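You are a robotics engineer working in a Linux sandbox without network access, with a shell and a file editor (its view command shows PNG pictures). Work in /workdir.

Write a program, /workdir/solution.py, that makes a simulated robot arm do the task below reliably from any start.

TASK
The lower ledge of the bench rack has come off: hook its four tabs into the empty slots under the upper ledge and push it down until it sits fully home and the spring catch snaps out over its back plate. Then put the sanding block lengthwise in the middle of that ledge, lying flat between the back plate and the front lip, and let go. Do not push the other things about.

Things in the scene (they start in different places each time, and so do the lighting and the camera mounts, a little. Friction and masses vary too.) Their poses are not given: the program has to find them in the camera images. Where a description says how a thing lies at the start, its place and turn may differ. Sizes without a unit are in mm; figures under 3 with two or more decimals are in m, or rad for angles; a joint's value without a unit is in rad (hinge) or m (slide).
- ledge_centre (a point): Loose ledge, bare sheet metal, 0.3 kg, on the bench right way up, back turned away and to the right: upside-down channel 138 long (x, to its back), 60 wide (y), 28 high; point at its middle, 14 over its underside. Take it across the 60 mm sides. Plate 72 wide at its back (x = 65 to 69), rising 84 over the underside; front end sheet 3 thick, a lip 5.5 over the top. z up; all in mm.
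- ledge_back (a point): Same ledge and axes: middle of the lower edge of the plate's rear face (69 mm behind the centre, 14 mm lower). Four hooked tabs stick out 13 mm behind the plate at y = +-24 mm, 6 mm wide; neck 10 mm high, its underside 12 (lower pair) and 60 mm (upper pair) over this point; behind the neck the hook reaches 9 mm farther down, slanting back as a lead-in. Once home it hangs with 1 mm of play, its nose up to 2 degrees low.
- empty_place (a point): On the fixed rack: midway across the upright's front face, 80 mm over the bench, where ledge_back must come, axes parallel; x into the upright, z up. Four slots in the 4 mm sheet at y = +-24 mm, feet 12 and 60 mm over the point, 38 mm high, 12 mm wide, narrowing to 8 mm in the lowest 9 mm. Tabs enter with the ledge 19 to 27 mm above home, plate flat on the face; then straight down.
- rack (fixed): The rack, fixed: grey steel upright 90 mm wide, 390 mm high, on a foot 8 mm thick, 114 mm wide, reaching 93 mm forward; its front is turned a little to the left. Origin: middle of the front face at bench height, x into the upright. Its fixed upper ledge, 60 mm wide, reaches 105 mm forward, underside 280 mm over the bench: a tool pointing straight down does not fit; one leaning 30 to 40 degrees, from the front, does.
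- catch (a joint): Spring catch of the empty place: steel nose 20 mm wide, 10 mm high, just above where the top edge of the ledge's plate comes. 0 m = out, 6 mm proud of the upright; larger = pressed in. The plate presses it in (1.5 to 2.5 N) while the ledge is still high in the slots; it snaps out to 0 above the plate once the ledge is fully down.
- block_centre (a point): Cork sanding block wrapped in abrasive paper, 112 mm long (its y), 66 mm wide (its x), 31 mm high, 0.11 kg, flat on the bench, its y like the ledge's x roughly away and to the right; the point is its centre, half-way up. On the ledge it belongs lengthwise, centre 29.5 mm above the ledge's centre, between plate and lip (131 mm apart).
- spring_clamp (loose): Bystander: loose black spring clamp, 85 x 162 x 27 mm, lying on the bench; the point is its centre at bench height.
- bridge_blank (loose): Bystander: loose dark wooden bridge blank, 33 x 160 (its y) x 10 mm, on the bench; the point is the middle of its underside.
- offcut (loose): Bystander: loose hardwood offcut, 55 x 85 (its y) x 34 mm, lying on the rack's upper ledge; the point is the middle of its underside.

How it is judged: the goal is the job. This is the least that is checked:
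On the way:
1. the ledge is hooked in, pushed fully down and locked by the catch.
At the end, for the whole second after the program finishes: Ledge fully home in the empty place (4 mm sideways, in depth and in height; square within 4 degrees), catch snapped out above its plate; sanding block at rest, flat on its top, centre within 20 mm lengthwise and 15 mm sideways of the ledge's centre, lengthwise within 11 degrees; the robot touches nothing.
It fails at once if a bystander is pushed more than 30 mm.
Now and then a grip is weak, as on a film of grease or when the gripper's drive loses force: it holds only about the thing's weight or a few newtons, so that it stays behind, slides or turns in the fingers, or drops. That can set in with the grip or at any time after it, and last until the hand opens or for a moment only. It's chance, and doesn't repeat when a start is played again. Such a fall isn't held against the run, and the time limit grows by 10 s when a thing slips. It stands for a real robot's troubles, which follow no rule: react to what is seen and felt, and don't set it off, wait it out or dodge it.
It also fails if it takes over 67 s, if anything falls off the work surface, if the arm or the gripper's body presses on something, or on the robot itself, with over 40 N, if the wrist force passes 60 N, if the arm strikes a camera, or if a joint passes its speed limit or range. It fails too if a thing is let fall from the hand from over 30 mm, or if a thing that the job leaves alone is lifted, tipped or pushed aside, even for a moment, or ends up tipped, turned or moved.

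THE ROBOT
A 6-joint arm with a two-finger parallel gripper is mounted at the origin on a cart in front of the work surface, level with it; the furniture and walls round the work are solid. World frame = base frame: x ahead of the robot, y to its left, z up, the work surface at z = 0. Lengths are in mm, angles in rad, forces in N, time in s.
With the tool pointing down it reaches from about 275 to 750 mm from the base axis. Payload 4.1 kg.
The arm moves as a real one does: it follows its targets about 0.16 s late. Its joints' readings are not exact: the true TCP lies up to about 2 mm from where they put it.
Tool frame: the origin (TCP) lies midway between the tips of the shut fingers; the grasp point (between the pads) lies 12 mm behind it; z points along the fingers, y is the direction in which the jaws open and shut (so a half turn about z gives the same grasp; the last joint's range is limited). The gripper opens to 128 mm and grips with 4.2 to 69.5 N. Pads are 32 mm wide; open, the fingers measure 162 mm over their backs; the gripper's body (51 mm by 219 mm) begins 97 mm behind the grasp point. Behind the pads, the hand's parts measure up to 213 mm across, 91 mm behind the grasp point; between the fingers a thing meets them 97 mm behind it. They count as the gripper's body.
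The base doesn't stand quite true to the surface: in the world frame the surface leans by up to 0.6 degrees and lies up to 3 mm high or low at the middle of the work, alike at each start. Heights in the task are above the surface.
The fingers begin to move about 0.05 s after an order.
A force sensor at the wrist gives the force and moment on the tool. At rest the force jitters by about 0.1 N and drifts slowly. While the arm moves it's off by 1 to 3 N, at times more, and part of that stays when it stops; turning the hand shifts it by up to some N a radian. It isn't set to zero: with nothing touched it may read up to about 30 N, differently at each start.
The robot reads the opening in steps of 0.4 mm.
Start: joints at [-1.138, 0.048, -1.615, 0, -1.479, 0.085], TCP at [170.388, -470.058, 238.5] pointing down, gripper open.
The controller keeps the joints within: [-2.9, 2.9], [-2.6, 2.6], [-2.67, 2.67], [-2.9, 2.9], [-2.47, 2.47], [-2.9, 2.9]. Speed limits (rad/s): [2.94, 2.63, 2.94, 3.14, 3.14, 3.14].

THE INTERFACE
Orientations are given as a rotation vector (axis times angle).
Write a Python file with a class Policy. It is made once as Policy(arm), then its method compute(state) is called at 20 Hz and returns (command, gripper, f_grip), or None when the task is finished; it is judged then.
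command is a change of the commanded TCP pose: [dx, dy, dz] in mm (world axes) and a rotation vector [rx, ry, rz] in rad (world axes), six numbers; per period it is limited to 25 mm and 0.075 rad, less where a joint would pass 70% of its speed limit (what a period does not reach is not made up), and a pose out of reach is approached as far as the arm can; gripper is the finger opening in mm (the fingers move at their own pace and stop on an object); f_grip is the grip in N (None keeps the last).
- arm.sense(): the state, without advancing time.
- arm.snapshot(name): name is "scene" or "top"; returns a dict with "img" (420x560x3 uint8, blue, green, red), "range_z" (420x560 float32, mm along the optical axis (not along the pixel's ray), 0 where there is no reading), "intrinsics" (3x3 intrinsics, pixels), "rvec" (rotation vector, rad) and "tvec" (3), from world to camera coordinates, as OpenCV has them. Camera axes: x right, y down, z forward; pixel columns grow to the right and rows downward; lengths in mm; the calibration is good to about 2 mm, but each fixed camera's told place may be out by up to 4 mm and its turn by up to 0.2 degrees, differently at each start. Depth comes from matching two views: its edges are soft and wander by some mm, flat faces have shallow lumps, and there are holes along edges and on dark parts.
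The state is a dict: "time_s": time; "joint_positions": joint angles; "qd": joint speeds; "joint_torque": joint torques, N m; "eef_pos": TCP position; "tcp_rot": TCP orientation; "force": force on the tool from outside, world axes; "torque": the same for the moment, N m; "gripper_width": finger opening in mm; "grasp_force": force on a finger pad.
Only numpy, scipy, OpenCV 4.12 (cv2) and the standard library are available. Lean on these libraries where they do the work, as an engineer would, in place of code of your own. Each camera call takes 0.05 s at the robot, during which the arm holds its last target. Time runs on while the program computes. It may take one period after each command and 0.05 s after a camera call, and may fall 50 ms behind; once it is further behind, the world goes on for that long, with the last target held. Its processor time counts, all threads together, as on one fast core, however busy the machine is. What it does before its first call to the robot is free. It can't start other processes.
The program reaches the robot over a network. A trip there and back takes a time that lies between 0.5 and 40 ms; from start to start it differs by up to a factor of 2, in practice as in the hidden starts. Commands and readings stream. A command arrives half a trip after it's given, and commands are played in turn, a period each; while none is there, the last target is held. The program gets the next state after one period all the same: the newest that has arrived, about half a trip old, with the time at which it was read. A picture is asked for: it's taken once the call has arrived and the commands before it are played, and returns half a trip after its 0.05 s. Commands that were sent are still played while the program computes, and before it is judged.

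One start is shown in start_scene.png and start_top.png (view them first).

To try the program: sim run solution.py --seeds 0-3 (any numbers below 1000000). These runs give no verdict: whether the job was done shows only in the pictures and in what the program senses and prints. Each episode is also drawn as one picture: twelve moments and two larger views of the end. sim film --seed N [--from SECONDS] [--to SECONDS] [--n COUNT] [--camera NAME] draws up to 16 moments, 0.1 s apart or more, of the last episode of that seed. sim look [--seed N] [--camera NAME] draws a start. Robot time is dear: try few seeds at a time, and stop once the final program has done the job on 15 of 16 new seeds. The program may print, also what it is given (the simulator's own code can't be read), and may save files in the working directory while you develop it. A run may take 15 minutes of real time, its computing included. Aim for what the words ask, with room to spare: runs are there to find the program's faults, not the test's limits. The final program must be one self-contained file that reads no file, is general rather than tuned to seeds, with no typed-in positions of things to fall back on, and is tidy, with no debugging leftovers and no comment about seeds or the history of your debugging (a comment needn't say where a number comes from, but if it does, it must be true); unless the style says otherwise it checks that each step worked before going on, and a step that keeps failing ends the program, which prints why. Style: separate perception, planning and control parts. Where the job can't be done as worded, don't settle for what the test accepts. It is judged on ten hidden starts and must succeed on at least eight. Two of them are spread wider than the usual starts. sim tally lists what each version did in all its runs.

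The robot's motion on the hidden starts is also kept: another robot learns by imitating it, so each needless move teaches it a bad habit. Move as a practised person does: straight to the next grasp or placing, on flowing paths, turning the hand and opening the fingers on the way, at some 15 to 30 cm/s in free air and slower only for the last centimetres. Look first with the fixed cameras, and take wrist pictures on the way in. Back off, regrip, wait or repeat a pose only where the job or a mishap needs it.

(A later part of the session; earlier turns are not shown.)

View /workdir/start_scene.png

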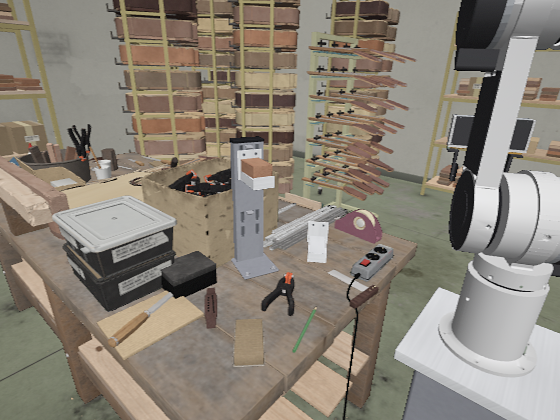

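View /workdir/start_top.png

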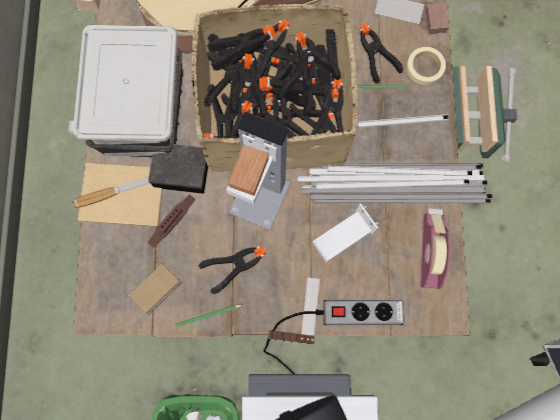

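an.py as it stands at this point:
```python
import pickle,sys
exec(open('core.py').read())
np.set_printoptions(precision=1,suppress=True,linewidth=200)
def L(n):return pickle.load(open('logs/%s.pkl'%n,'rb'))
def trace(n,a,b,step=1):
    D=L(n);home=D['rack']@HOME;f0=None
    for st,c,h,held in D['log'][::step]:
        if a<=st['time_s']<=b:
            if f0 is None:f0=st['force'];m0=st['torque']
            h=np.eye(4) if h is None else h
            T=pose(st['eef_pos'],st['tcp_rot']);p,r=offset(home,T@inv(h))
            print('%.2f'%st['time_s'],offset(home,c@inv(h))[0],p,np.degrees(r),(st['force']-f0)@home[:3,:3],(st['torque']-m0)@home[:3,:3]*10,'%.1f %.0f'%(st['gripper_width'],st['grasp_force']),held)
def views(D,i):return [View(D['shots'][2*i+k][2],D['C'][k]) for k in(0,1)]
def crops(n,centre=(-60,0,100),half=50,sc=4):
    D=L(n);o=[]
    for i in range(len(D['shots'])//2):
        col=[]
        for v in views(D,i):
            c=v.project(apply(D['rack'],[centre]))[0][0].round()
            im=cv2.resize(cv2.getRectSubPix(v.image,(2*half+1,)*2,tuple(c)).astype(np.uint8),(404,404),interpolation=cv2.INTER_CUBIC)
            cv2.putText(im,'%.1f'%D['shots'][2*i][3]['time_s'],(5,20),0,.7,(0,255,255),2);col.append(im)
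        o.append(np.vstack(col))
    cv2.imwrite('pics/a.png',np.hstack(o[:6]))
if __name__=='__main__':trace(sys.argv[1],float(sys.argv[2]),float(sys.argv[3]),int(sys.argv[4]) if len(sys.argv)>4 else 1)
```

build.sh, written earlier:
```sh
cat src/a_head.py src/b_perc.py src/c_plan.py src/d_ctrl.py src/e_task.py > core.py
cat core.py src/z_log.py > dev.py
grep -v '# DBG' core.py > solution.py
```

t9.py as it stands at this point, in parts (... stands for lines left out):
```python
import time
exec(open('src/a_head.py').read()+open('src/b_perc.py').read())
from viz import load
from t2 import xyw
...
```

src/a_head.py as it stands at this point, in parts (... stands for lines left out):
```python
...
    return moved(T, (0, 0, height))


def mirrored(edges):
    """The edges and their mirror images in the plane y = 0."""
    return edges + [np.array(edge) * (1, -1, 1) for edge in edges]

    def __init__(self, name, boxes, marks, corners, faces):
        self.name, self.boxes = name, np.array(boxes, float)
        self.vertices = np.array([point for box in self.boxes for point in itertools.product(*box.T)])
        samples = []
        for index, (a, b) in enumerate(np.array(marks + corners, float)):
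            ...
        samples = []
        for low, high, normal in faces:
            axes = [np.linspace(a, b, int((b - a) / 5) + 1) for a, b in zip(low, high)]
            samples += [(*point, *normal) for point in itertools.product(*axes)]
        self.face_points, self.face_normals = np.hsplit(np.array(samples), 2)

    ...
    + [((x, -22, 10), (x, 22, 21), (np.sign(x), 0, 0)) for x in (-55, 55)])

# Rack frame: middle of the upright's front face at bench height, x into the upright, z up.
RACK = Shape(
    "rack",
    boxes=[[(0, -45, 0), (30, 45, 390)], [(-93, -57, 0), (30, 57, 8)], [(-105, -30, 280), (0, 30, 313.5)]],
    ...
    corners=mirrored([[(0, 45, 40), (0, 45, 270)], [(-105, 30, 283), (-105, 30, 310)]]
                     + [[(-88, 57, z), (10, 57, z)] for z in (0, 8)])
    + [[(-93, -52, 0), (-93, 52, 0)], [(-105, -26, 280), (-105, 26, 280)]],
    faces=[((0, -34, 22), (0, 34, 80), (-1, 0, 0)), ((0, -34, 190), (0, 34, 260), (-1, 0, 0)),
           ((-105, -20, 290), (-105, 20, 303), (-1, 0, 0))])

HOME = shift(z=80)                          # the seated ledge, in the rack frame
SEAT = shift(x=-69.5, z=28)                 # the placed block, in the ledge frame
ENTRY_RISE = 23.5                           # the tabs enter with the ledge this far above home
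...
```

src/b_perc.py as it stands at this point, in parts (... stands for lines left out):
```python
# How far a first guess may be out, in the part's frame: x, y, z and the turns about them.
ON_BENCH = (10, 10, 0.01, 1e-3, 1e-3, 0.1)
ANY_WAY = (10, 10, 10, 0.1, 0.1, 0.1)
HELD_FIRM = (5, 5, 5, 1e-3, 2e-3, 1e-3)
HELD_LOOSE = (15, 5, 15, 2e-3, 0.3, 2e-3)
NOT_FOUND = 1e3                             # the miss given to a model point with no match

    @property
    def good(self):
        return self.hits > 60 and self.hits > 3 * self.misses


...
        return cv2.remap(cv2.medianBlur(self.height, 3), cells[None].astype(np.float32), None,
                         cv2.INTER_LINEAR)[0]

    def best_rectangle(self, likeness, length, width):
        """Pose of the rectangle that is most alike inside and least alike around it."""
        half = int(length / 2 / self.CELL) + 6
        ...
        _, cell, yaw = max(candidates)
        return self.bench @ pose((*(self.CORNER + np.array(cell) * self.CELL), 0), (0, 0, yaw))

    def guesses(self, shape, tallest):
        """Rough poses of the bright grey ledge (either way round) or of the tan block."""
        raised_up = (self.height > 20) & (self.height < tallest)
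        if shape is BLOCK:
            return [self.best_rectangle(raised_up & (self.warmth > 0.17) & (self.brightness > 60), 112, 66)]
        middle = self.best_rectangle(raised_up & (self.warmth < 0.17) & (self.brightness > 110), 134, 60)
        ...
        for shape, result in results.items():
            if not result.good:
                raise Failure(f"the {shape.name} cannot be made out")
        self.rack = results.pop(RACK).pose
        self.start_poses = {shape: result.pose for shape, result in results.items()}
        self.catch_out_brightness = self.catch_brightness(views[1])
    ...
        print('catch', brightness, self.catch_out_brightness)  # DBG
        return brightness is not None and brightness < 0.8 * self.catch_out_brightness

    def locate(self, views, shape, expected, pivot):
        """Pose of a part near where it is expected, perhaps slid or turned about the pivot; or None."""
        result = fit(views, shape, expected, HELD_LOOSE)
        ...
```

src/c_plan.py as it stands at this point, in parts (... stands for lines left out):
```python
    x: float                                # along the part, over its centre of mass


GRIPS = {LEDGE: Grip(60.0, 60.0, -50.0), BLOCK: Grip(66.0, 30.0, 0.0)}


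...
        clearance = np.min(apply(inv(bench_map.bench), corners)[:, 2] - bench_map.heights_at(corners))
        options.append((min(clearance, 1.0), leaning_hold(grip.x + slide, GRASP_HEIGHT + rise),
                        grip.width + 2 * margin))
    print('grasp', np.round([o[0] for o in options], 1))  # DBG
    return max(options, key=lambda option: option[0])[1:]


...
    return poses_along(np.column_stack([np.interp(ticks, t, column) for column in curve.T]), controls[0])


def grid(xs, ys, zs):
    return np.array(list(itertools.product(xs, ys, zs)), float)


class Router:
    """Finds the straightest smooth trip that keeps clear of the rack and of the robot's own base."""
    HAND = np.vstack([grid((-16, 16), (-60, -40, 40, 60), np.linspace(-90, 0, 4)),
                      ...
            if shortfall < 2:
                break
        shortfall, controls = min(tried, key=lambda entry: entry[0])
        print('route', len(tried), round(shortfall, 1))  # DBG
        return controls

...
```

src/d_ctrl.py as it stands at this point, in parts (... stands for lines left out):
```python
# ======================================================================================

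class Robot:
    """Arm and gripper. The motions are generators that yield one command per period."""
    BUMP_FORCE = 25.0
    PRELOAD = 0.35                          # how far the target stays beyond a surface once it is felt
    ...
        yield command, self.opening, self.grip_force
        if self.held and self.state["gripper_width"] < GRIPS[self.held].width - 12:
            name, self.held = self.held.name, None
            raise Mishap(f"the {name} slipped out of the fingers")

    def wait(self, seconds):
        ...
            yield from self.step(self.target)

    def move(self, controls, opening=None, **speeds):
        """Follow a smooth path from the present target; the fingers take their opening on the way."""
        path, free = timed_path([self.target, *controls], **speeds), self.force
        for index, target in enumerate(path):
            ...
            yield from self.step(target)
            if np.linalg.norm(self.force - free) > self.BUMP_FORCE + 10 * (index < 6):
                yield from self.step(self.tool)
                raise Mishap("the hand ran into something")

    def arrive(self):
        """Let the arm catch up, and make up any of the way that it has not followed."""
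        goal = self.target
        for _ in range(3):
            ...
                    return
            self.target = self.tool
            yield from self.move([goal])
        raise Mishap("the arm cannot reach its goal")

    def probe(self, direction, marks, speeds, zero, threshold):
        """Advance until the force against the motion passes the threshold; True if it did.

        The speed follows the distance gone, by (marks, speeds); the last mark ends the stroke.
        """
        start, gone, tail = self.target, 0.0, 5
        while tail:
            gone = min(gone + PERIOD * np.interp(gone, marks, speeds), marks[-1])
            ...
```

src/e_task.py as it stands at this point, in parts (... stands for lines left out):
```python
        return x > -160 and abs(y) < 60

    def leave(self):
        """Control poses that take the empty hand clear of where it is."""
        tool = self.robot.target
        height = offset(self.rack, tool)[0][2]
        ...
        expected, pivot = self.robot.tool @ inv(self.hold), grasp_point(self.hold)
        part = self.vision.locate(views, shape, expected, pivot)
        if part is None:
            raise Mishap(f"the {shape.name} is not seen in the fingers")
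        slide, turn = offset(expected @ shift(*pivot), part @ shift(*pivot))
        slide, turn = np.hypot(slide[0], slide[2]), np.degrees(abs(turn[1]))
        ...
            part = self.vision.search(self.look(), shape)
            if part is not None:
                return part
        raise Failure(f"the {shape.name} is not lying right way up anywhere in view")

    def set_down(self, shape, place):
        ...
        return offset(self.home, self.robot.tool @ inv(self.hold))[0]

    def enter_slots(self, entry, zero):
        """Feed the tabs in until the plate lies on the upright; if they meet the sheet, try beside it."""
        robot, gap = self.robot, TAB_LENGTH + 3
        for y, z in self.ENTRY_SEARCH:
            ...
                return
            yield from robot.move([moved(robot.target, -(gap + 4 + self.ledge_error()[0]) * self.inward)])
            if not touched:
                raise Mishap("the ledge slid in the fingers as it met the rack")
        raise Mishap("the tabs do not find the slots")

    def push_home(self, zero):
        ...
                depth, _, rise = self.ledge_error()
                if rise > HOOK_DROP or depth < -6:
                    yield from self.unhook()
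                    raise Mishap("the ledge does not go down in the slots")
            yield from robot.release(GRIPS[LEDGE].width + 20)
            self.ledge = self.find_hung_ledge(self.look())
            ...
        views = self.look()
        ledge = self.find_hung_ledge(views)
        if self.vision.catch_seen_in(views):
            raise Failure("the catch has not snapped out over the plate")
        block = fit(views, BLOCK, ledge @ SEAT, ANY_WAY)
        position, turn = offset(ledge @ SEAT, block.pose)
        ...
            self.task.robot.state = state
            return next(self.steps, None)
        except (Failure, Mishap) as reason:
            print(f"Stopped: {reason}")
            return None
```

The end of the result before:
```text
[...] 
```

```bash
cd /workdir; python3 - <<'E'
s=open('src/a_head.py').read()
a=s.index("HOME = shift(z=80)")
s=s[:a]+'''# The slots alone give the rack's sideways place most exactly. Seen from the left, each dark opening
# runs from its left edge on the front of the 4 mm sheet to its right edge on the back.
SLOTS = Shape(
    "slots",
    boxes=[[(4, -45, 0), (30, 45, 390)]],
    marks=[[(x, y, foot + 11), (x, y, foot + 36)]
           for x, y in ((0, 30), (4, 18), (0, -18), (4, -30)) for foot in (92, 140)],
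    corners=[],
    faces=RACK_FACE)

HOME = shift(z=80)                          # the seated ledge, in the rack frame
FELT_OFFSET = shift(0, -0.4, -1.2)          # where the slots lie by touch, from where they are seen
SAG = pose(rotvec=(0, -0.022, 0))           # the let-go ledge hangs with its nose low
SEAT = shift(x=-69.5, z=28)                 # the placed block, in the ledge frame
ENTRY_RISE = 23.0                           # the tabs enter with the ledge this far above home
TAB_LENGTH = 13.0
HOOK_DROP = 9.0                             # below this rise the hooks are behind the sheet
CATCH_POINTS = [(-3, y, z) for y in (-6, -3, 0, 3, 6) for z in (171, 173, 175)]

'''
s=s.replace('''    faces=[((0, -34, 22), (0, 34, 80), (-1, 0, 0)), ((0, -34, 190), (0, 34, 260), (-1, 0, 0)),
           ((-105, -20, 290), (-105, 20, 303), (-1, 0, 0))])''','''    faces=RACK_FACE + [((-105, -20, 290), (-105, 20, 303), (-1, 0, 0))])''')
s=s.replace('RACK = Shape(','RACK_FACE = [((0, -34, 22), (0, 34, 80), (-1, 0, 0)), ((0, -34, 190), (0, 34, 260), (-1, 0, 0))]\nRACK = Shape(')
open('src/a_head.py','w').write(s)

s=open('src/b_perc.py').read()
s=s.replace("HELD_FIRM =","NO_TURN = (3, 3, 0.01, 1e-5, 1e-5, 1e-5)\nIN_SLOTS = (2, 3, 8, 2e-3, 0.015, 2e-3)\nHELD_FIRM =")
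s=s.replace("self.hits > 3 * self.misses","self.hits > 4 * self.misses")
s=s.replace('''    def best_rectangle(''','''    def erase(self, shape, T):
        """Take a part off the map, leaving what stands around it."""
        box = grid(*zip(shape.vertices.min(0) - 6, shape.vertices.max(0) + (6, 6, 0)))
        cells = (apply(inv(self.bench) @ T, box)[:, 1::-1] - self.CORNER[::-1]) / self.CELL
        cv2.fillConvexPoly(self.height, cv2.convexHull(np.rint(cells).astype(np.int32)), 0)

    def best_rectangle(''')
s=s.replace('''    def guesses(self, shape, tallest):
        """Rough poses of the bright grey ledge (either way round) or of the tan block."""
        raised_up = (self.height > 20) & (self.height < tallest)
''','''    def guesses(self, shape, tallest, clutter=0.0):
        """Rough poses of the bright grey ledge (either way round) or of the tan block, over any clutter."""
        raised_up = (self.height > np.maximum(20, clutter + 8)) & (self.height < tallest)
''')
s=s.replace("self.rack = results.pop(RACK).pose","self.rack = fit(views[1:], SLOTS, results.pop(RACK).pose, NO_TURN, reaches=(2, 2, 1.5, 1.5)).pose")
a=s.index("    def locate(")
s=s[:a]+'''    def in_fingers(self, views, shape, expected, pivot):
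        """Pose of a held part, which may have slid or turned about the pivot; or None."""
        result = fit(views, shape, expected, HELD_LOOSE)
        if not result.good:
            guesses = [expected @ shift(*pivot) @ pose((0, 0, drop), (0, pitch, 0)) @ shift(*-pivot)
                       for pitch in np.radians((0, -15, 15, -30, 30, -50, 50)) for drop in (0, -12)]
            result = best_fit(views, shape, guesses, HELD_LOOSE)
        print('locate', shape.name, result[1:], *np.round(offset(expected, result.pose), 3))  # DBG
        if not result.good:
            return None
        slide, turn = slip(expected, result.pose, pivot)
        # The scene camera has the last word, as it is the one that placed the slots.
        return fit(views[1:], shape, expected if slide < 6 and turn < 2 else result.pose, HELD_FIRM).pose

    def on_rack(self, views, shape, goal):
        """Pose of a part at or near its place on the rack; or None."""
        if shape is LEDGE:
            result = fit(views, shape, goal, IN_SLOTS)
        else:
            result = fit(views, shape, goal, ANY_WAY)
            if not result.good:
                result = best_fit(views, shape, [goal @ pose((x, 0, 3), (0, 0, yaw))
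                                                 for x in (0, -20) for yaw in (-0.25, 0, 0.25)], ANY_WAY)
        print('onrack', shape.name, result[1:], offset(goal, result.pose)[0].round(1), np.degrees(offset(goal, result.pose)[1]).round(1))  # DBG
        return result.pose if result.good else None

    def on_bench(self, views, shape, last_seen):
        """Pose of a part lying right way up, perhaps askew, on the bench; or None."""
        result = fit(views, shape, last_seen, ANY_WAY)
        if not result.good:
            clutter = cv2.dilate(self.map.height, np.ones((3, 3)))
            guesses = BenchMap(views[0], self.bench).guesses(shape, 65, clutter)
            result = best_fit(views, shape, [raised(T, rise) for T in guesses for rise in (0, 12)], ANY_WAY)
        print('search', shape.name, result[1:], *np.round(offset(self.bench, result.pose), 3))  # DBG
        upright = result.pose[:3, 2] @ self.bench[:3, 2] > np.cos(np.radians(25))
        return result.pose if result.good and upright else None

'''
open('src/b_perc.py','w').write(s)

s=open('src/a_head.py').read()
s=s.replace('''def mirrored(edges)''','''def slip(before, after, pivot):
    """How far (mm) and by how much (degrees) a part has moved between the pads at the pivot."""
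    position, rotvec = offset(before @ shift(*pivot), after @ shift(*pivot))
    return np.hypot(position[0], position[2]), np.degrees(abs(rotvec[1]))


def grid(xs, ys, zs):
    return np.array(list(itertools.product(xs, ys, zs)), float)


def mirrored(edges)''')
s=s.replace("np.array([point for box in self.boxes for point in itertools.product(*box.T)])","np.vstack([grid(*box.T) for box in self.boxes])")
s=s.replace("for point in itertools.product(*axes)]","for point in grid(*axes)]")
open('src/a_head.py','w').write(s)

s=open('src/c_plan.py').read()
s=s.replace('''def grid(xs, ys, zs):
    return np.array(list(itertools.product(xs, ys, zs)), float)


''','')
s=s.replace("Grip(60.0, 60.0, -50.0), BLOCK: Grip(66.0, 30.0, 0.0)","Grip(60.0, 60.0, -49.0), BLOCK: Grip(65.0, 22.0, 0.0)")
s=s.replace("    print('grasp', np.round([o[0] for o in options], 1))  # DBG\n","    options[0][0] < 1 and print('grasp', np.round([o[0] for o in options], 1))  # DBG\n")
s=s.replace("        print('route', len(tried), round(shortfall, 1))  # DBG","        shortfall > 6 and print('route', len(tried), round(shortfall, 1))  # DBG")
open('src/c_plan.py','w').write(s)
E
cat > src/d_ctrl.py <<'E'

# ======================================================================================
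# Control
# ======================================================================================

class Robot:
    """Arm and gripper. The motions are generators that yield one command per period."""
    BUMP_FORCE = 25.0
    LAG_PERIODS = 5                         # from a command to its effect in the readings

    def __init__(self, arm, state):
        self.arm, self.state = arm, state
        self.target = self.tool
        self.opening, self.grip_force = state["gripper_width"], None
        self.held = None
        self.tare()

    @property
    def tool(self):
        return pose(self.state["eef_pos"], self.state["tcp_rot"])

    @property
    def force(self):
        return self.state["force"] - self.zero

    @property
    def grip_is_firm(self):
        return self.state["grasp_force"] > 0.25 * self.grip_force

    def tare(self):
        self.zero = np.array(self.state["force"])

    def refresh(self):
        self.state = self.arm.sense()

    def step(self, target):
        command = np.r_[target[:3, 3] - self.target[:3, 3], rotvec_of(target @ inv(self.target))]
        self.target = target
        yield command, self.opening, self.grip_force
        if self.held and self.state["gripper_width"] < GRIPS[self.held].width - 12:
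            name, self.held = self.held.name, None
            raise Mishap(f"the {name} slipped out of the fingers")

    def wait(self, seconds):
        for _ in range(round(seconds / PERIOD)):
            yield from self.step(self.target)

    def move(self, controls, opening=None, **speeds):
        """Follow a smooth path from the present target; the fingers take their opening on the way."""
        path = timed_path([self.target, *controls], **speeds)
        for index, target in enumerate(path):
            if opening is not None and index >= len(path) // 2:
                self.opening = opening
            yield from self.step(target)
            if index > self.LAG_PERIODS + 1 and np.linalg.norm(self.force) > self.BUMP_FORCE:
                yield from self.step(self.tool)
                raise Mishap("the hand ran into something")

    def arrive(self):
        """Let the arm catch up, and make up any of the way that it has not followed."""
        goal = self.target
        for _ in range(3):
            for _ in range(14):
                yield from self.step(goal)
                position, rotvec = offset(goal, self.tool)
                if np.linalg.norm(position) < 3.5 and np.linalg.norm(rotvec) < 0.015:
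                    return
            self.target = self.tool
            yield from self.move([goal])
        raise Mishap("the arm cannot reach its goal")

    def probe(self, direction, marks, speeds, threshold):
        """Advance until the force against the motion passes the threshold; True if it did.

        The speed follows the distance gone, by (marks, speeds); the last mark ends the stroke.
        At a contact the target is drawn back to the surface, so that the force dies away.
        """
        start, gone, periods, tail = self.target, 0.0, 0, self.LAG_PERIODS
        while tail:
            gone = min(gone + PERIOD * np.interp(gone, marks, speeds), marks[-1])
            periods, tail = periods + 1, tail - (gone == marks[-1])
            yield from self.step(moved(start, gone * direction))
            if periods > 2 and -self.force @ direction > threshold:
                reached = (self.tool - start)[:3, 3] @ direction
                yield from self.step(moved(start, (reached - 0.15) * direction))
                return True
        return False

    def grasp(self, shape):
        grip = GRIPS[shape]
        self.opening, self.grip_force = 0.0, grip.force
        for _ in range(14):
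            yield from self.step(self.target)
            if self.grip_is_firm and abs(self.state["gripper_width"] - grip.width) < 3:
                self.held = shape
                return
        raise Mishap(f"the fingers did not get a firm grip on the {shape.name}'s sides")

    def release(self, opening):
        self.held, self.opening = None, opening
        for _ in range(20):
            yield from self.step(self.target)
            if self.state["gripper_width"] > opening - 8:
                break

E
cat > src/e_task.py <<'E'

# ======================================================================================
# Task
# ======================================================================================

class Task:
    TRIES = 4
    SEATED_RISE = 2.0                       # a ledge measured higher than this over home is not down
    ENTRY_SEARCH = ((0, 0), (0, 3), (2.5, 0), (-2.5, 0), (0, -3))      # sideways and upward
    SEAT_SEARCH = (0, -1.2, 1.2, -2.2, 2.2)                            # sideways
    SLIP_LIMITS = {LEDGE: (9, 5), BLOCK: (14, 8)}                      # mm, degrees; beyond, grip anew

    def __init__(self, arm, state):
        self.vision = Vision(arm)
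        self.robot = Robot(arm, state)
        self.rack = self.vision.rack
        self.router = Router(self.rack)
        self.inward, self.up = self.rack[:3, 0], self.rack[:3, 2]
        self.home = self.rack @ HOME @ FELT_OFFSET
        self.goals = {LEDGE: self.home @ SAG, BLOCK: self.home @ SAG @ SEAT}
        self.hold = self.first_hold = None
        self.views = None

    def run(self):
        yield from self.deliver(LEDGE, self.hang_ledge, self.ledge_is_home)
        self.router.add_hung_ledge()
        yield from self.deliver(BLOCK, self.lay_block, self.block_lies_well)
        if self.vision.catch_seen_in(self.views):
            raise Failure("the catch has not snapped out over the plate")
        if leave := self.leave():
            yield from self.robot.move(leave)

    def deliver(self, shape, place, is_placed):
        """Pick a part, place it and look; for as long as it is not in its place, do so again."""
        part = self.vision.start_poses[shape]
        self.vision.map.erase(shape, part)
        for _ in range(self.TRIES):
            try:
                yield from self.pick(shape, part)
                yield from place()
            except Mishap as mishap:
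                self.report(mishap)
                yield from self.let_go(shape)
            part = yield from self.find(shape, part)
            if is_placed(part):
                return
            self.report(f"the {shape.name} is not in its place")
        raise Failure(f"the {shape.name} is still not in its place after {self.TRIES} tries")

    def report(self, message):
        print(f"{self.robot.state['time_s']:.1f} s: {message}")

    # -- steps common to both parts ------------------------------------------------------

    def look(self):
        self.views = self.vision.look()
        self.robot.refresh()
        return self.views

    def at_rack(self, tool):
        """Is this tool pose under the upper ledge, where the hand must come and go aslant?"""
        x, y, _ = offset(self.rack, tool)[0]
        return x > -130 and abs(y) < 80

    def leave(self):
        """Control poses that take the empty hand clear of where it is."""
        tool = self.robot.target
        if self.at_rack(tool):
            return [drawn_back(tool, 35), drawn_back(tool, 80)]
        height = offset(self.rack, tool)[0][2]
        return [raised(tool, level - height) for level in (70, 140) if level > height + 10]

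    def lift(self, level):
        """Control poses that take the held part straight up, until the tool is at the given height."""
        tool = self.robot.target
        rise = max(level - offset(self.rack, tool)[0][2], 20)
        back = -25 * self.inward * self.at_rack(tool)
        return [raised(tool, 0.45 * rise), moved(raised(tool, rise), back)]

    def travel(self, leave, arrive, opening=None, **speeds):
        robot, load = self.robot, np.zeros((0, 3))
        if robot.held:
            load = apply(inv(self.hold), np.vstack([robot.held.vertices, robot.held.edge_points[::4]]))
        yield from robot.move(self.router.route(robot.target, leave, arrive, load), opening, **speeds)

    def pick(self, shape, part):
        robot = self.robot
        hold, opening = plan_grasp(shape, part, self.vision.map)
        tool = part @ hold
        position, rotvec = offset(part, robot.target @ inv(hold))
        if (np.abs(position) < (40, 5, 120)).all() and np.linalg.norm(rotvec[[0, 2]]) < 0.08:
            yield from robot.move([tool], opening)                    # the fingers are in line with it
        elif self.at_rack(tool):
            yield from self.travel(self.leave(), [drawn_back(tool, 100), drawn_back(tool, 45), tool], opening)
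        else:
            yield from self.travel(self.leave(), from_above(tool), opening)
        yield from robot.arrive()
        robot.tare()
        yield from robot.grasp(shape)
        x, _, z = offset(part, robot.tool @ inv(hold))[0]
        self.hold = self.first_hold = shift(x, 0, z) @ hold

    def measure_hold(self, shape):
        """Update the hold from the cameras; a part that has slipped too far is a mishap."""
        views, tool = self.look(), self.robot.tool
        part = self.vision.in_fingers(views, shape, tool @ inv(self.hold), grasp_point(self.hold))
        if part is None:
            raise Mishap(f"the {shape.name} is not seen in the fingers")
        print('hold', shape.name, np.round(offset(tool @ inv(self.hold), part)[0], 1))  # DBG
        self.hold = inv(part) @ tool
        slide, turn = slip(tool @ inv(self.first_hold), part, grasp_point(self.first_hold))
        if np.any(np.greater((slide, turn), self.SLIP_LIMITS[shape])):
            raise Mishap(f"the {shape.name} slid {slide:.0f} mm and turned {turn:.0f} degrees in the fingers")

    def let_go(self, shape):
        """Open the hand; a part it still holds goes back to where it lay, unless it hangs in the slots."""
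        robot = self.robot
        try:
            if robot.held is BLOCK or (robot.held is LEDGE and (yield from self.unhook())):
                tool = plan_set_down(shape, self.vision.start_poses[shape], self.hold)
                clear = moved(robot.target, 8 * self.up - 35 * self.inward * self.at_rack(robot.target))
                yield from self.travel([clear], from_above(tool, 100), near_speed=25, end_speed=12)
                yield from robot.probe(-self.up, (0, 10), (12, 12), 7)
        except Mishap as mishap:
            self.report(mishap)
        yield from robot.release(GRIPS[shape].width + 20)
        yield from robot.wait(0.25)

    def find(self, shape, last_seen):
        """Look for a let-go part on the rack, then on the bench, then again with the hand out of the way."""
        for hand_aside in (False, True):
            if hand_aside:
                yield from self.step_aside()
            views = self.look()
            part = self.vision.on_rack(views, shape, self.goals[shape])
            if part is None:
                part = self.vision.on_bench(views, shape, last_seen)
            if part is not None:
                return part
        raise Failure(f"the {shape.name} is not lying right way up anywhere in view")

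    def step_aside(self):
        """Swing the hand to the right about the base, out of both cameras' way."""
        leave = self.leave()
        aside = pose(rotvec=(0, 0, -0.7)) @ [self.robot.target, *leave][-1]
        aside[:3, 3] = (*(aside[:2, 3] * 490 / np.hypot(*aside[:2, 3])), 190)
        yield from self.travel(leave, [aside], near_speed=200)
        yield from self.robot.wait(0.2)

    # -- the ledge -----------------------------------------------------------------------

    def ledge_is_home(self, ledge):
        position = offset(self.home, ledge)[0]
        return np.linalg.norm(position[:2]) < 5 and abs(position[2]) < self.SEATED_RISE + 2 * (position[2] < 0)

    def from_home(self):
        """Depth, side and rise of the held ledge relative to home."""
        return offset(self.home, self.robot.tool @ inv(self.hold))[0]

    def is_hooked(self):
        depth, side, rise = self.from_home()
        return depth > -6 and abs(side) < 6 and -5 < rise < HOOK_DROP

    def tool_for(self, depth, side, rise):
        return self.home @ shift(depth, side, rise) @ self.hold

    def hang_ledge(self):
        robot = self.robot
        if self.is_hooked():
            yield from self.lay_plate_flat(0)
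        else:
            approach = [self.tool_for(-back, 0, ENTRY_RISE) for back in (STANDOFF + 35, STANDOFF)]
            yield from self.travel(self.lift(112), approach)
            yield from robot.arrive()
            self.measure_hold(LEDGE)
            if not robot.grip_is_firm:
                raise Mishap("the grip on the ledge has gone weak")
            robot.tare()
            yield from self.enter_slots()
        yield from self.push_home()
        yield from robot.release(GRIPS[LEDGE].width + 20)

    def enter_slots(self):
        """Feed the tabs in until the plate lies on the upright; if they meet the sheet, try beside it."""
        robot, gap = self.robot, TAB_LENGTH + 3
        for side, extra in self.ENTRY_SEARCH:
            mouth = [self.tool_for(-back, side, ENTRY_RISE + extra) for back in (gap + 3, gap)]
            yield from robot.move(mouth, near_speed=15, end_speed=11)
            touched = yield from robot.probe(self.inward, (0, gap - 5, gap - 2, gap + 4), (11, 13, 8, 8), 6)
            print('enter', touched, self.from_home().round(1))  # DBG
            if touched and abs(self.from_home()[0]) < 2:
                return
            self.measure_hold(LEDGE)
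            if self.from_home()[0] > -7:
                yield from self.lay_plate_flat(side, ENTRY_RISE + extra)
                return
            yield from robot.move([moved(robot.target, -(gap + 5 + self.from_home()[0]) * self.inward)])
            if not touched:
                raise Mishap("the ledge slid in the fingers as it met the rack")
        raise Mishap("the tabs do not find the slots")

    def lay_plate_flat(self, side, rise=None):
        """With the tabs in the slots: ease the ledge up, level it and bring its plate onto the upright."""
        depth, _, present = self.from_home()
        tool = self.tool_for(min(depth, 0) - 0.5, side, present + 1 if rise is None else rise)
        yield from self.robot.move([tool], speed=15)
        yield from self.robot.probe(self.inward, (0, 3.5 - min(depth, 0)), (7, 7), 7)

    def push_home(self):
        """Push the ledge down to its stop; if it lands on the slots' narrowing, shift it and push again."""
        for attempt, side in enumerate(self.SEAT_SEARCH):
            if attempt:
                yield from self.lay_plate_flat(side)
            rise = max(self.from_home()[2], 0)
            stopped = yield from self.robot.probe(-self.up, (rise - 12, rise - 7, rise + 4), (24, 9, 9), 10)
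            print('down', stopped, self.from_home().round(1), (self.robot.force @ self.rack[:3, :3]).round(1))  # DBG
            if stopped and self.from_home()[2] < self.SEATED_RISE:
                return
            self.measure_hold(LEDGE)
            if self.is_hooked() and (not stopped or self.from_home()[2] < self.SEATED_RISE):
                return
            if not stopped:
                break
        raise Mishap("the ledge does not go down in the slots")

    def unhook(self):
        """Draw the held ledge's tabs out of the slots, unless it hangs by them; True if it is free."""
        if self.is_hooked():
            return False
        depth, side, rise = self.from_home()
        if depth > -TAB_LENGTH - 3 and abs(side) < 10 and rise > 0:
            yield from self.robot.probe(self.up, (0, max(ENTRY_RISE - rise, 0.1)), (12, 12), 12)
            return not (yield from self.robot.probe(-self.inward, (0, 6, depth + STANDOFF), (12, 12, 30), 12))
        return True

    # -- the block -----------------------------------------------------------------------

    def block_lies_well(self, block):
        position, rotvec = offset(self.goals[BLOCK], block)
        return (np.abs(position) < (9, 9, 4)).all() and (np.degrees(np.abs(rotvec)) < (5, 4, 7)).all()

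    def lay_block(self):
        robot, seat = self.robot, self.goals[BLOCK]
        hover = seat @ shift(x=-2, z=HOVER)
        if self.at_rack(robot.target) and offset(seat, robot.target)[0][2] > 0:
            yield from robot.move([raised(robot.target, HOVER), hover @ self.hold])
        else:
            yield from self.travel(self.lift(165), [hover @ shift(x=-35, z=5) @ self.hold, hover @ self.hold])
        yield from robot.arrive()
        self.measure_hold(BLOCK)
        robot.tare()
        yield from robot.move([seat @ shift(z=z) @ self.hold for z in (15, 8)], speed=45, end_speed=25)
        touched = yield from robot.probe(-self.up, (0, 5, 14), (25, 10, 10), 3.5)
        print('lay', touched, offset(seat, robot.tool @ inv(self.hold))[0].round(1))  # DBG
        yield from robot.release(GRIPS[BLOCK].width + 20)
        yield from robot.move([drawn_back(robot.target, 190)], near_speed=200)
        yield from robot.wait(0.2)


class Policy:
    def __init__(self, arm):
        self.arm, self.task, self.steps = arm, None, None

    def compute(self, state):
        try:
            if self.task is None:
                self.task = Task(self.arm, state)
                self.steps = self.task.run()
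            self.task.robot.state = state
            return next(self.steps, None)
        except (Failure, Mishap) as reason:
            print(f"Stopped: {reason}")
            return None
E
sed -i "s/^        print({s.name: r.*DBG/        min(r.hits \/ (r.misses + 1) for r in results.values()) < 7 and print({s.name: r[1:] for s, r in results.items()})  # DBG/" src/b_perc.py
sh build.sh; sim run dev.py --seeds 2,6,7,8
```

```text
seed 2: ran (20.69 s, 0.62 s of it while the program computed)
  peaks (forces smoothed over 0.04 s; joint_speed as a share of its limit): {'wrist_N': 35.96, 'joint_speed': 0.37}
  printed:
    locate ledge (266, 15) [3.699 5.102 3.278] [-0.    -0.027 -0.001]
    hold ledge [2.9 5.8 1.2]
    enter True [-0.1  0.1 22.7]
    down True [-0.3  0.4  0.7] [-32.   -4.6  21.1]
    onrack ledge (262, 14) [0.4 0.1 0.1] [-0.   0.  -0.1]
    locate block (203, 15) [1.737 6.409 1.713] [-0.     0.005  0.001]
    hold block [1.5 6.5 1.7]
    lay True [0.4 0.4 0.7]
    onrack block (382, 25) [ 0.  -1.1  0.2] [-2.2  2.1 -1. ]
    catch None 191.08888
    log cd8c [array([473., 317.]), array([ 487., -136.])]
seed 6: ran (20.3 s, 0.61 s of it while the program computed)
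  peaks (forces smoothed over 0.04 s; joint_speed as a share of its limit): {'wrist_N': 29.09, 'joint_speed': 0.35}
  printed:
    locate ledge (334, 17) [1.115 3.786 2.503] [-0.    -0.005  0.001]
    hold ledge [0.9 3.6 2.3]
    enter True [-1.9  0.1 22.9]
    down True [-2.   0.2  1.3] [-25.3  -4.4  18.7]
    onrack ledge (336, 14) [-1.7  0.9  1.1] [-0.   0.2  0. ]
    locate block (269, 21) [ 0.76   3.396 -0.069] [-0.     0.029  0.   ]
    hold block [-0.1  3.3 -0.1]
    lay True [0.4 0.3 0.2]
    onrack block (386, 33) [ 1.4 -0.1  1. ] [0.3 2.3 1.2]
    catch 185.53334 184.55556
    log 9c8d [array([460., 327.]), array([538., -95.])]
seed 7: ran (20.76 s, 0.54 s of it while the program computed)
  peaks (forces smoothed over 0.04 s; joint_speed as a share of its limit): {'wrist_N': 28.38, 'joint_speed': 0.36}
  printed:
    locate ledge (338, 14) [ 1.196 -0.048  2.068] [-0.    -0.014 -0.   ]
    hold ledge [ 1.1 -0.5  0.8]
    enter True [-0.8  0.1 22.8]
    down True [-1.   0.2  0.1] [-24.8  -5.1  16.7]
    onrack ledge (334, 5) [-0.9  0.7  0.5] [ 0.  -0.   0.1]
    locate block (307, 22) [ 0.413 -0.097 -0.166] [ 0.     0.031 -0.   ]
    hold block [0.1 0.2 0.5]
    lay False [-0.3 -0.1 -5.8]
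    onrack block (405, 22) [-1.4 -0.  -0.2] [-1.2 -1.2  0. ]
    catch 183.88889 186.82222
    log fe52 [array([499., 285.]), array([ 518., -110.])]
seed 8: ran (18.24 s, 0.39 s of it while the program computed)
  peaks (forces smoothed over 0.04 s; joint_speed as a share of its limit): {'wrist_N': 26.9, 'joint_speed': 0.39}
  printed:
    locate ledge (340, 15) [-2.077 -0.397 -0.995] [-0.001 -0.001 -0.002]
    hold ledge [-0.7 -0.4 -1.5]
    enter True [-0.5  0.1 23. ]
    down True [-0.9  0.2 -1. ] [-24.7  -4.1  16.4]
    onrack ledge (324, 5) [-1.5 -0.  -1.2] [-0.1  1.1 -0.1]
    locate block (262, 27) [1.004 0.334 1.248] [-0.001 -0.012  0.001]
    hold block [0.4 0.1 0.7]
    lay True [0.4 0.4 0.8]
    onrack block (392, 21) [-0.3 -1.9  0.4] [-2.5  1.2  1.7]
    catch 189.91112 191.6
    log eeda [array([ 565., -222.]), array([482., 287.])]
seed 2 drawn, picture: /workdir/pics/film_28_2.png
seed 6 drawn, picture: /workdir/pics/film_28_6.png
seed 7 drawn, picture: /workdir/pics/film_28_7.png
seed 8 drawn, picture: /workdir/pics/film_28_8.png
4 run
```

View /workdir/pics/film_28_7.png

```bash
cd /workdir; python3 an.py fe52 15.3 18.5 2;  python3 an.py cd8c 7.5 12.5 2
```

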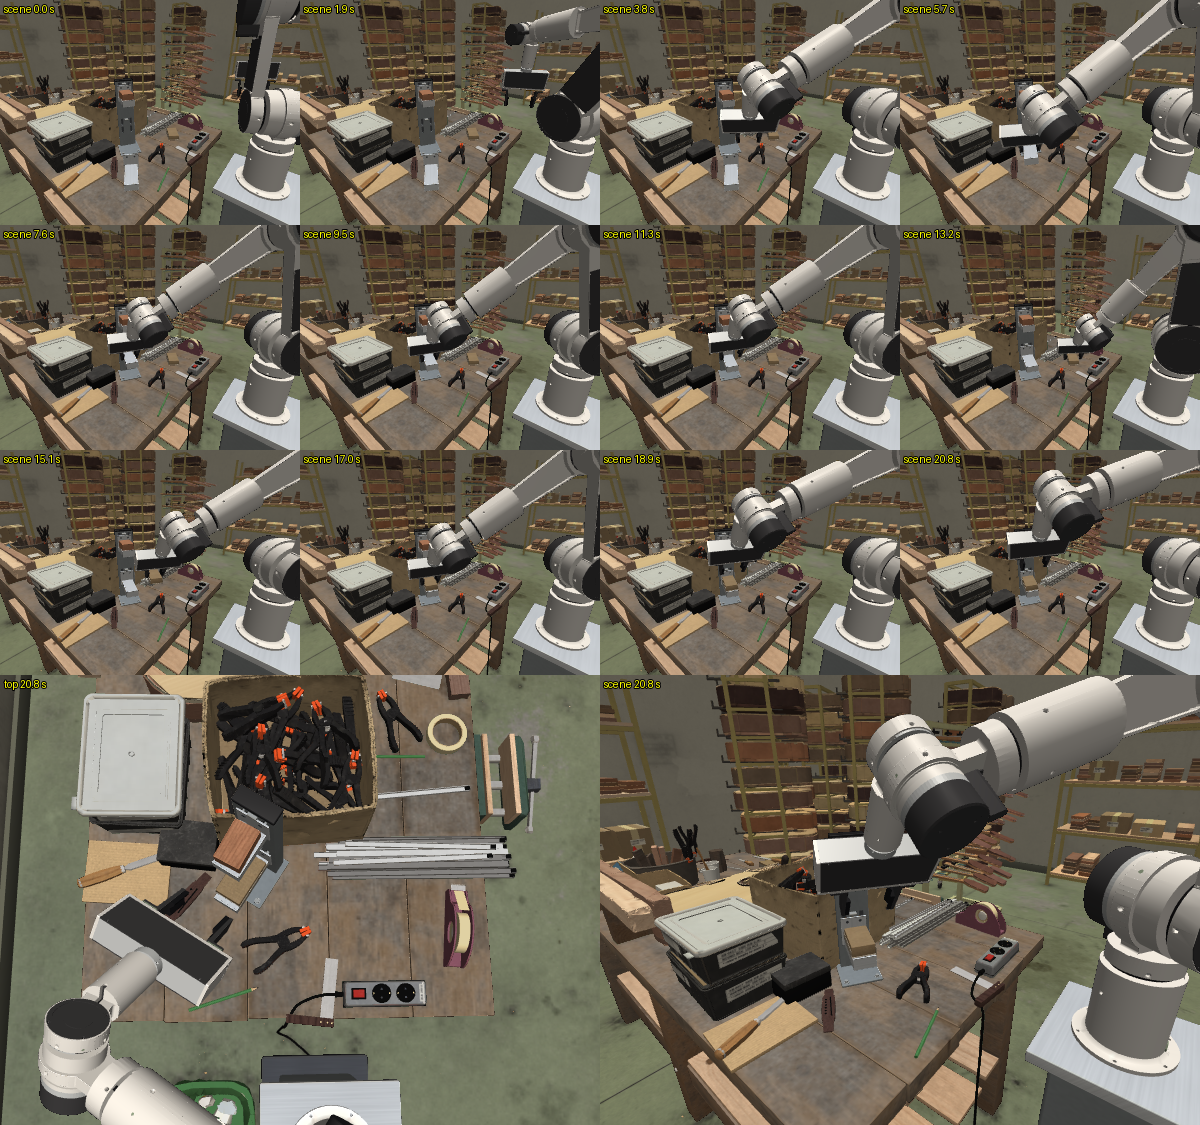

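```text
15.33 [-94.2 -16.5  52.4] [-105.5  -69.    56.9] [ 0.1 -1.  -2.8] [0. 0. 0.] [0. 0. 0.] 64.0 19 block
15.43 [-84.6  -4.6  50.8] [-102.3  -43.6   55.3] [ 0.1 -1.1 -1.8] [-1.3  2.1 -0.3] [ 0.2 -0.   0.4] 64.0 19 block
15.53 [-76.   -0.7  49.6] [-96.2 -21.5  53.2] [ 0.  -1.1 -0.8] [-1.4  0.5 -1.4] [ 0.6 -0.1  0.8] 64.0 19 block
15.63 [-72.6  -0.4  49.2] [-87.6  -7.6  50.7] [-0.  -1.2 -0.3] [-0.2  0.7 -0.9] [ 0.6 -0.2  0.9] 64.0 19 block
15.73 [-72.6  -0.4  49.2] [-79.   -2.6  49. ] [-0.1 -1.2 -0.2] [ 1.4  0.7 -1.7] [ 0.2 -0.5  0.5] 64.0 19 block
15.83 [-72.4  -0.2  49. ] [-74.   -2.5  49.4] [-0.1 -1.2 -0.2] [ 0.7  0.4 -1.2] [-0.5 -0.6  0. ] 64.0 19 block
16.07 [-71.6  -0.3  45.1] [-72.6  -0.9  51.3] [ 0.1 -1.2 -0. ] [-0.2 -0.2 -0.4] [-0.6 -0.3 -0.1] 64.0 19 block
16.17 [-70.9  -0.3  41.1] [-72.3   0.2  50.9] [ 0.2 -1.3  0. ] [-1.   0.2  0.3] [-0.5 -0.5  0.1] 64.0 19 block
16.27 [-70.5  -0.4  37.1] [-71.8   1.1  47.9] [ 0.2 -1.3  0.1] [-0.4  1.  -1. ] [-0.3 -0.4  0.2] 64.0 19 block
16.37 [-70.3  -0.4  33.3] [-71.3   0.4  42.7] [ 0.1 -1.3  0.1] [-0.3 -0.2 -1.3] [-0.5 -0.4 -0. ] 64.0 19 block
16.47 [-70.3  -0.4  30.9] [-70.8  -0.6  37.4] [-0.1 -1.3  0. ] [ 0.2 -0.1 -0. ] [-0.5 -0.2 -0. ] 64.0 19 block
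16.57 [-70.3  -0.4  29.3] [-70.5  -1.   33.4] [-0.1 -1.3  0. ] [-0.1  0.5 -0.6] [-0.5 -0.1  0. ] 64.0 19 block
16.67 [-70.3  -0.4  28.1] [-70.4  -0.9  31.1] [-0.1 -1.3  0. ] [ 0.   0.5 -0.6] [-0.5 -0.1  0. ] 64.0 19 block
16.77 [-70.3  -0.4  27.1] [-70.3  -0.5  29.8] [-0.  -1.3  0. ] [ 0.1  0.3 -1.1] [-0.4 -0.2  0. ] 64.0 19 block
16.87 [-70.3  -0.4  26.1] [-70.2  -0.3  28.9] [ 0.  -1.3  0. ] [ 0.3  0.1 -0.8] [-0.5 -0.2  0. ] 64.0 19 block
16.97 [-70.3  -0.4  25.1] [-70.2  -0.2  27.9] [ 0.  -1.3  0. ] [-0.1  0.2 -0.7] [-0.5 -0.3 -0. ] 64.0 19 block
17.07 [-70.3  -0.4  24.1] [-70.2  -0.3  26.7] [ 0.  -1.3  0. ] [-0.1  0.2 -0.9] [-0.5 -0.2  0.1] 64.0 19 block
17.17 [-70.3  -0.4  23.1] [-70.1  -0.3  25.8] [ 0.  -1.3  0. ] [-0.4 -0.2  2. ] [-1.5 -2.8 -0.4] 64.0 19 block
17.27 [-70.3  -0.4  22.1] [-70.1  -0.3  24.9] [ 0.  -1.3  0. ] [-0.2 -0.1  1.8] [-1.9 -3.  -0.6] 64.0 19 block
17.37 [-70.3  -0.4  21.1] [-70.1  -0.3  23.8] [ 0.  -1.3  0. ] [-0.4  0.1  2.2] [-1.4 -2.9 -0.2] 64.0 19 block
17.47 [-70.3  -0.4  20.1] [-70.2  -0.3  22.6] [ 0.  -1.3  0. ] [-0.3  0.1  1.5] [-1.  -2.9  0.1] 64.0 19 block
17.57 [-70.3  -0.4  19.3] [-70.2  -0.3  21.5] [ 0.  -1.3  0. ] [-0.5  0.6  1.6] [-0.7 -2.9  0.2] 64.0 19 block
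17.67 [-70.3  -0.4  19.3] [-70.2  -0.3  20.5] [ 0.  -1.3  0. ] [-0.5  0.8  2. ] [-0.4 -2.9  0.4] 64.0 19 block
17.77 [-70.3  -0.4  19.3] [-70.2  -0.4  19.7] [-0.  -1.3  0. ] [-0.3  0.9  1.6] [-0.2 -3.1  0.6] 64.0 19 block
17.87 [-70.3  -0.4  19.3] [-70.3  -0.5  19.4] [-0.  -1.3  0. ] [-0.5  0.8  1.4] [-0.4 -2.8  0.5] 64.0 19 None
17.97 [-70.3  -0.4  19.3] [-70.2  -0.6  19.3] [-0.  -1.3 -0. ] [-0.1  0.4  0.1] [-0.5 -1.4  0.1] 74.0 0 None
18.07 [-72.5  -0.4  21.9] [-70.3  -0.6  19.3] [-0.  -1.3 -0. ] [-0.2  0.4  0.3] [-0.4 -1.5  0.1] 83.6 0 None
18.17 [-79.   -0.4  29.9] [-70.2  -0.6  19.3] [-0.  -1.3 -0. ] [-0.1  0.5  0. ] [-0.4 -1.5  0.1] 84.7 0 None
18.27 [-89.9  -0.4  43.2] [-71.8  -1.7  20.9] [-0.2 -1.3 -0.1] [ 1.2  0.2 -0.1] [-0.4 -1.7  0.1] 85.1 0 None
18.37 [-105.1   -0.4   61.7] [-77.9  -2.8  27.1] [-0.3 -1.2 -0.1] [-0.5  0.3 -0.8] [-0.4 -1.4 -0. ] 85.1 0 None
18.47 [-122.    -0.4   82.4] [-88.3  -2.7  39.8] [-0.3 -1.3 -0.1] [-0.5  0.5  0.1] [-0.4 -1.4  0. ] 85.1 0 None
7.53 [-12.6  -0.4  21.8] [-15.2  -0.8  22. ] [-0. -0. -0.] [0. 0. 0.] [0. 0. 0.] 59.6 60 ledge
7.63 [-11.5  -0.4  21.8] [-14.1  -0.4  22. ] [-0. -0.  0.] [-0.1  0.  -0.2] [-0.1  0.   0. ] 59.6 60 ledge
7.73 [-10.3  -0.4  21.8] [-13.   -0.3  22. ] [-0. -0.  0.] [-0.2 -0.  -0.5] [-0.   0.1  0.1] 59.6 60 ledge
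7.83 [-9.1 -0.4 21.8] [-11.8  -0.4  22. ] [-0. -0.  0.] [-0.1 -0.4 -0.3] [-0.   0.1  0. ] 59.6 60 ledge
7.93 [-7.8 -0.4 21.8] [-10.5  -0.4  22. ] [-0. -0.  0.] [-0.3 -0.3 -0.1] [-0.   0.   0.1] 59.6 60 ledge
8.03 [-6.6 -0.4 21.8] [-9.3 -0.4 22. ] [-0. -0.  0.] [-0.1  0.1  0.1] [-0.   0.   0.1] 59.6 60 ledge
8.13 [-5.3 -0.4 21.8] [-8.  -0.5 22. ] [-0. -0.  0.] [-0.3  0.1  0.2] [-0.1  0.1  0.1] 59.6 60 ledge
8.23 [-4.  -0.4 21.8] [-6.8 -0.5 22. ] [-0. -0. -0.] [-0.3  0.1  0. ] [0.  0.  0.1] 59.6 60 ledge
8.33 [-2.9 -0.4 21.8] [-5.5 -0.5 22. ] [ 0. -0. -0.] [-1.6 -0.1  0.1] [-0.2  1.5 -0.1] 59.6 60 ledge
8.43 [-2.  -0.4 21.8] [-4.4 -0.5 21.9] [-0. -0. -0.] [-1.5 -0.1  0. ] [-0.1  1.8  0. ] 59.6 60 ledge
8.53 [-1.2 -0.4 21.8] [-3.2 -0.5 21.9] [-0. -0. -0.] [-1.8  0.3  0.1] [-0.   2.3  0.1] 59.6 60 ledge
8.63 [-0.4 -0.4 21.8] [-2.3 -0.5 21.9] [-0. -0. -0.] [-2.  -0.2 -0.3] [0.1 2.8 0.2] 59.6 60 ledge
8.73 [ 0.4 -0.4 21.8] [-1.4 -0.5 21.9] [-0. -0. -0.] [-1.9  0.1 -0.9] [0.1 3.3 0.3] 59.6 60 ledge
8.83 [ 1.2 -0.4 21.8] [-0.6 -0.4 22. ] [ 0. -0.  0.] [-2.2 -0.2 -0.4] [0.1 3.9 0.4] 59.6 60 ledge
8.93 [-0.3 -0.4 21.8] [-0.1 -0.4 21.7] [-0.  0.  0.] [-19.6  -1.4   3.3] [-2.8 30.8 -0.6] 59.6 60 ledge
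9.03 [-0.3 -0.4 19.4] [-0.1 -0.2 21.2] [-0.   0.1  0.1] [-19.7  -0.9   3.4] [-1.6 30.1 -0.4] 59.6 60 ledge
9.13 [-0.3 -0.4 17. ] [-0.2 -0.2 21.2] [0. 0. 0.] [-12.8  -1.1   1.5] [-2.  20.7  0.5] 59.6 60 ledge
9.23 [-0.3 -0.4 14.6] [-0.2  0.1 20.3] [ 0.1  0.  -0. ] [-13.6  -0.5   2.3] [-1.  20.7  1.4] 59.6 60 ledge
9.33 [-0.3 -0.4 12.2] [-0.2  0.4 18.3] [ 0.1 -0.   0. ] [-9.2 -0.   1.8] [-0.1 13.6  1.2] 59.6 60 ledge
9.43 [-0.3 -0.4  9.8] [-0.2  0.4 15.9] [ 0.1 -0.   0.1] [-6.2  0.6  1.6] [-0.1  8.7  0.5] 59.6 60 ledge
9.53 [-0.3 -0.4  8. ] [-0.2  0.5 13.4] [ 0.  -0.   0.1] [-6.2 -0.3  1.1] [-0.   8.6  0.4] 59.6 60 ledge
9.63 [-0.3 -0.4  6.6] [-0.3  0.5 11. ] [ 0.  -0.   0.1] [-6.2 -0.2  1.2] [-0.1  8.5  0.5] 59.6 60 ledge
9.73 [-0.3 -0.4  5.7] [-0.3  0.4  9. ] [ 0.  -0.   0.1] [-5.8 -0.1  0.9] [0.  8.  0.5] 59.6 60 ledge
9.83 [-0.3 -0.4  4.8] [-0.3  0.3  7.5] [ 0.  -0.   0.1] [-6.1  0.1  0.9] [-0.1  8.1  0.4] 59.6 60 ledge
9.93 [-0.3 -0.4  3.9] [-0.3  0.4  6.4] [ 0.  -0.   0.1] [-6.4 -0.4  0.7] [-0.2  8.7  0.3] 59.6 60 ledge
10.03 [-0.3 -0.4  3. ] [-0.3  0.4  5.5] [ 0.  -0.   0.1] [-6.6  0.1  1. ] [-0.2  9.2  0.3] 59.6 60 ledge
10.13 [-0.3 -0.4  2.1] [-0.3  0.4  4.6] [ 0.  -0.   0.1] [-5.6 -0.2  0. ] [-0.   9.2  0.5] 59.6 60 ledge
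10.23 [-0.3 -0.4  1.2] [-0.3  0.4  3.7] [ 0.  -0.   0.1] [-5.2 -0.3 -0.5] [0.1 9.2 0.6] 59.6 60 ledge
10.33 [-0.3 -0.4  0.3] [-0.3  0.3  2.7] [ 0. -0.  0.] [-4.5  0.2 -1.4] [0.1 9.8 0.9] 59.6 60 ledge
10.43 [-0.3 -0.4 -0.6] [-0.3 -0.1  1.6] [ 0. -0.  0.] [-2.4 -0.1 -2.7] [0.1 9.6 0.4] 59.6 60 ledge
10.53 [-0.3 -0.4 -1.5] [-0.3 -0.1  0.7] [ 0. -0.  0.] [-6.2 -0.2  0.7] [-0.2 10.   1.2] 59.6 60 ledge
10.63 [-0.3 -0.4 -2.4] [-0.3 -0.   0. ] [ 0. -0.  0.] [-10.8  -1.2   3.7] [-1.5 13.1 -0.3] 59.6 60 ledge
10.73 [-0.3 -0.4 -0.2] [-0.3  0.  -0.5] [ 0.1 -0.  -0. ] [-31.8  -4.4  20.9] [-4.9 24.  -3.9] 59.6 60 None
10.83 [-0.3 -0.4 -0.2] [-0.1  0.  -0.5] [ 0.  -0.1  0. ] [-0.2 -0.9  3.3] [-0.3 -4.7 -0.2] 62.2 0 None
10.93 [-1.1 -0.4  0.8] [ 0.2  0.  -0.2] [-0.  -0.1  0.1] [-0.  -0.1  3.4] [ 0.1 -5.1  0.2] 76.2 0 None
11.27 [-4.9 -0.4  5.8] [ 0.1 -0.5  0.2] [-0.  -0.1  0. ] [0.1 0.2 3.5] [ 0.1 -5.   0.2] 79.9 0 None
11.37 [-13.3  -0.7  16.4] [-0.7 -1.4  0.9] [-0.1 -0.  -0.1] [ 0.4 -0.5  3. ] [-0.  -5.2  0.1] 79.9 0 None
11.47 [-25.9  -3.6  31.9] [-4.3 -2.1  4.6] [-0.2  0.  -0.1] [1.  0.2 2.8] [ 0.1 -5.2  0.2] 79.9 0 None
11.57 [-38.4 -13.8  45.3] [-12.2  -2.8  13.9] [-0.2  0.1 -0.2] [0.9 0.3 2.4] [ 0.2 -5.1  0.2] 79.9 0 None
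11.67 [-49.  -33.7  53.7] [-23.5  -4.7  28.7] [-0.1 -0.  -0.4] [-0.   1.1  2.5] [ 0.5 -5.1  0.4] 79.9 0 None
11.77 [-57.  -58.9  57.8] [-35.4 -11.4  44.3] [ 0.2 -0.1 -0.9] [-0.4  1.9  5.2] [ 1.  -5.5  0.9] 79.9 0 None
11.87 [-62.3 -85.2  59.5] [-46.2 -27.6  54.8] [ 0.3 -0.2 -2. ] [0.9 0.3 4.7] [ 0.8 -5.4  0.7] 79.9 0 None
11.97 [ -65.2 -112.    60.2] [-54.9 -51.5  59.8] [ 0.3 -0.2 -3.5] [-0.8  1.5  5.4] [ 0.6 -5.2  0.4] 79.9 0 None
12.07 [ -65.4 -138.8   60.1] [-61.2 -77.9  61.7] [ 0.2 -0.1 -5.3] [-0.1  0.9  3.6] [ 0.6 -5.2  0.2] 79.9 0 None
12.17 [ -62.5 -165.5   59.7] [ -64.8 -104.3   62.4] [ 0.2 -0.1 -7.1] [-0.1  1.6  1.7] [ 0.8 -5.3  0.1] 79.9 0 None
12.27 [ -56.1 -191.5   59. ] [ -65.4 -131.    62.4] [ 0.2 -0.1 -9. ] [ 1.1 -0.6  4. ] [ 0.9 -5.4  0.3] 79.9 0 None
12.37 [ -46.1 -216.1   58.2] [ -62.9 -157.4   62. ] [  0.2  -0.2 -11. ] [-1.6  0.6  3.2] [ 1.1 -5.5  0.1] 79.9 0 None
12.47 [ -33.3 -239.3   56.7] [ -57.1 -183.4   61.6] [  0.3  -0.2 -13. ] [-0.2 -1.5  3.5] [ 1.4 -5.6  0.1] 81.4 0 None
```

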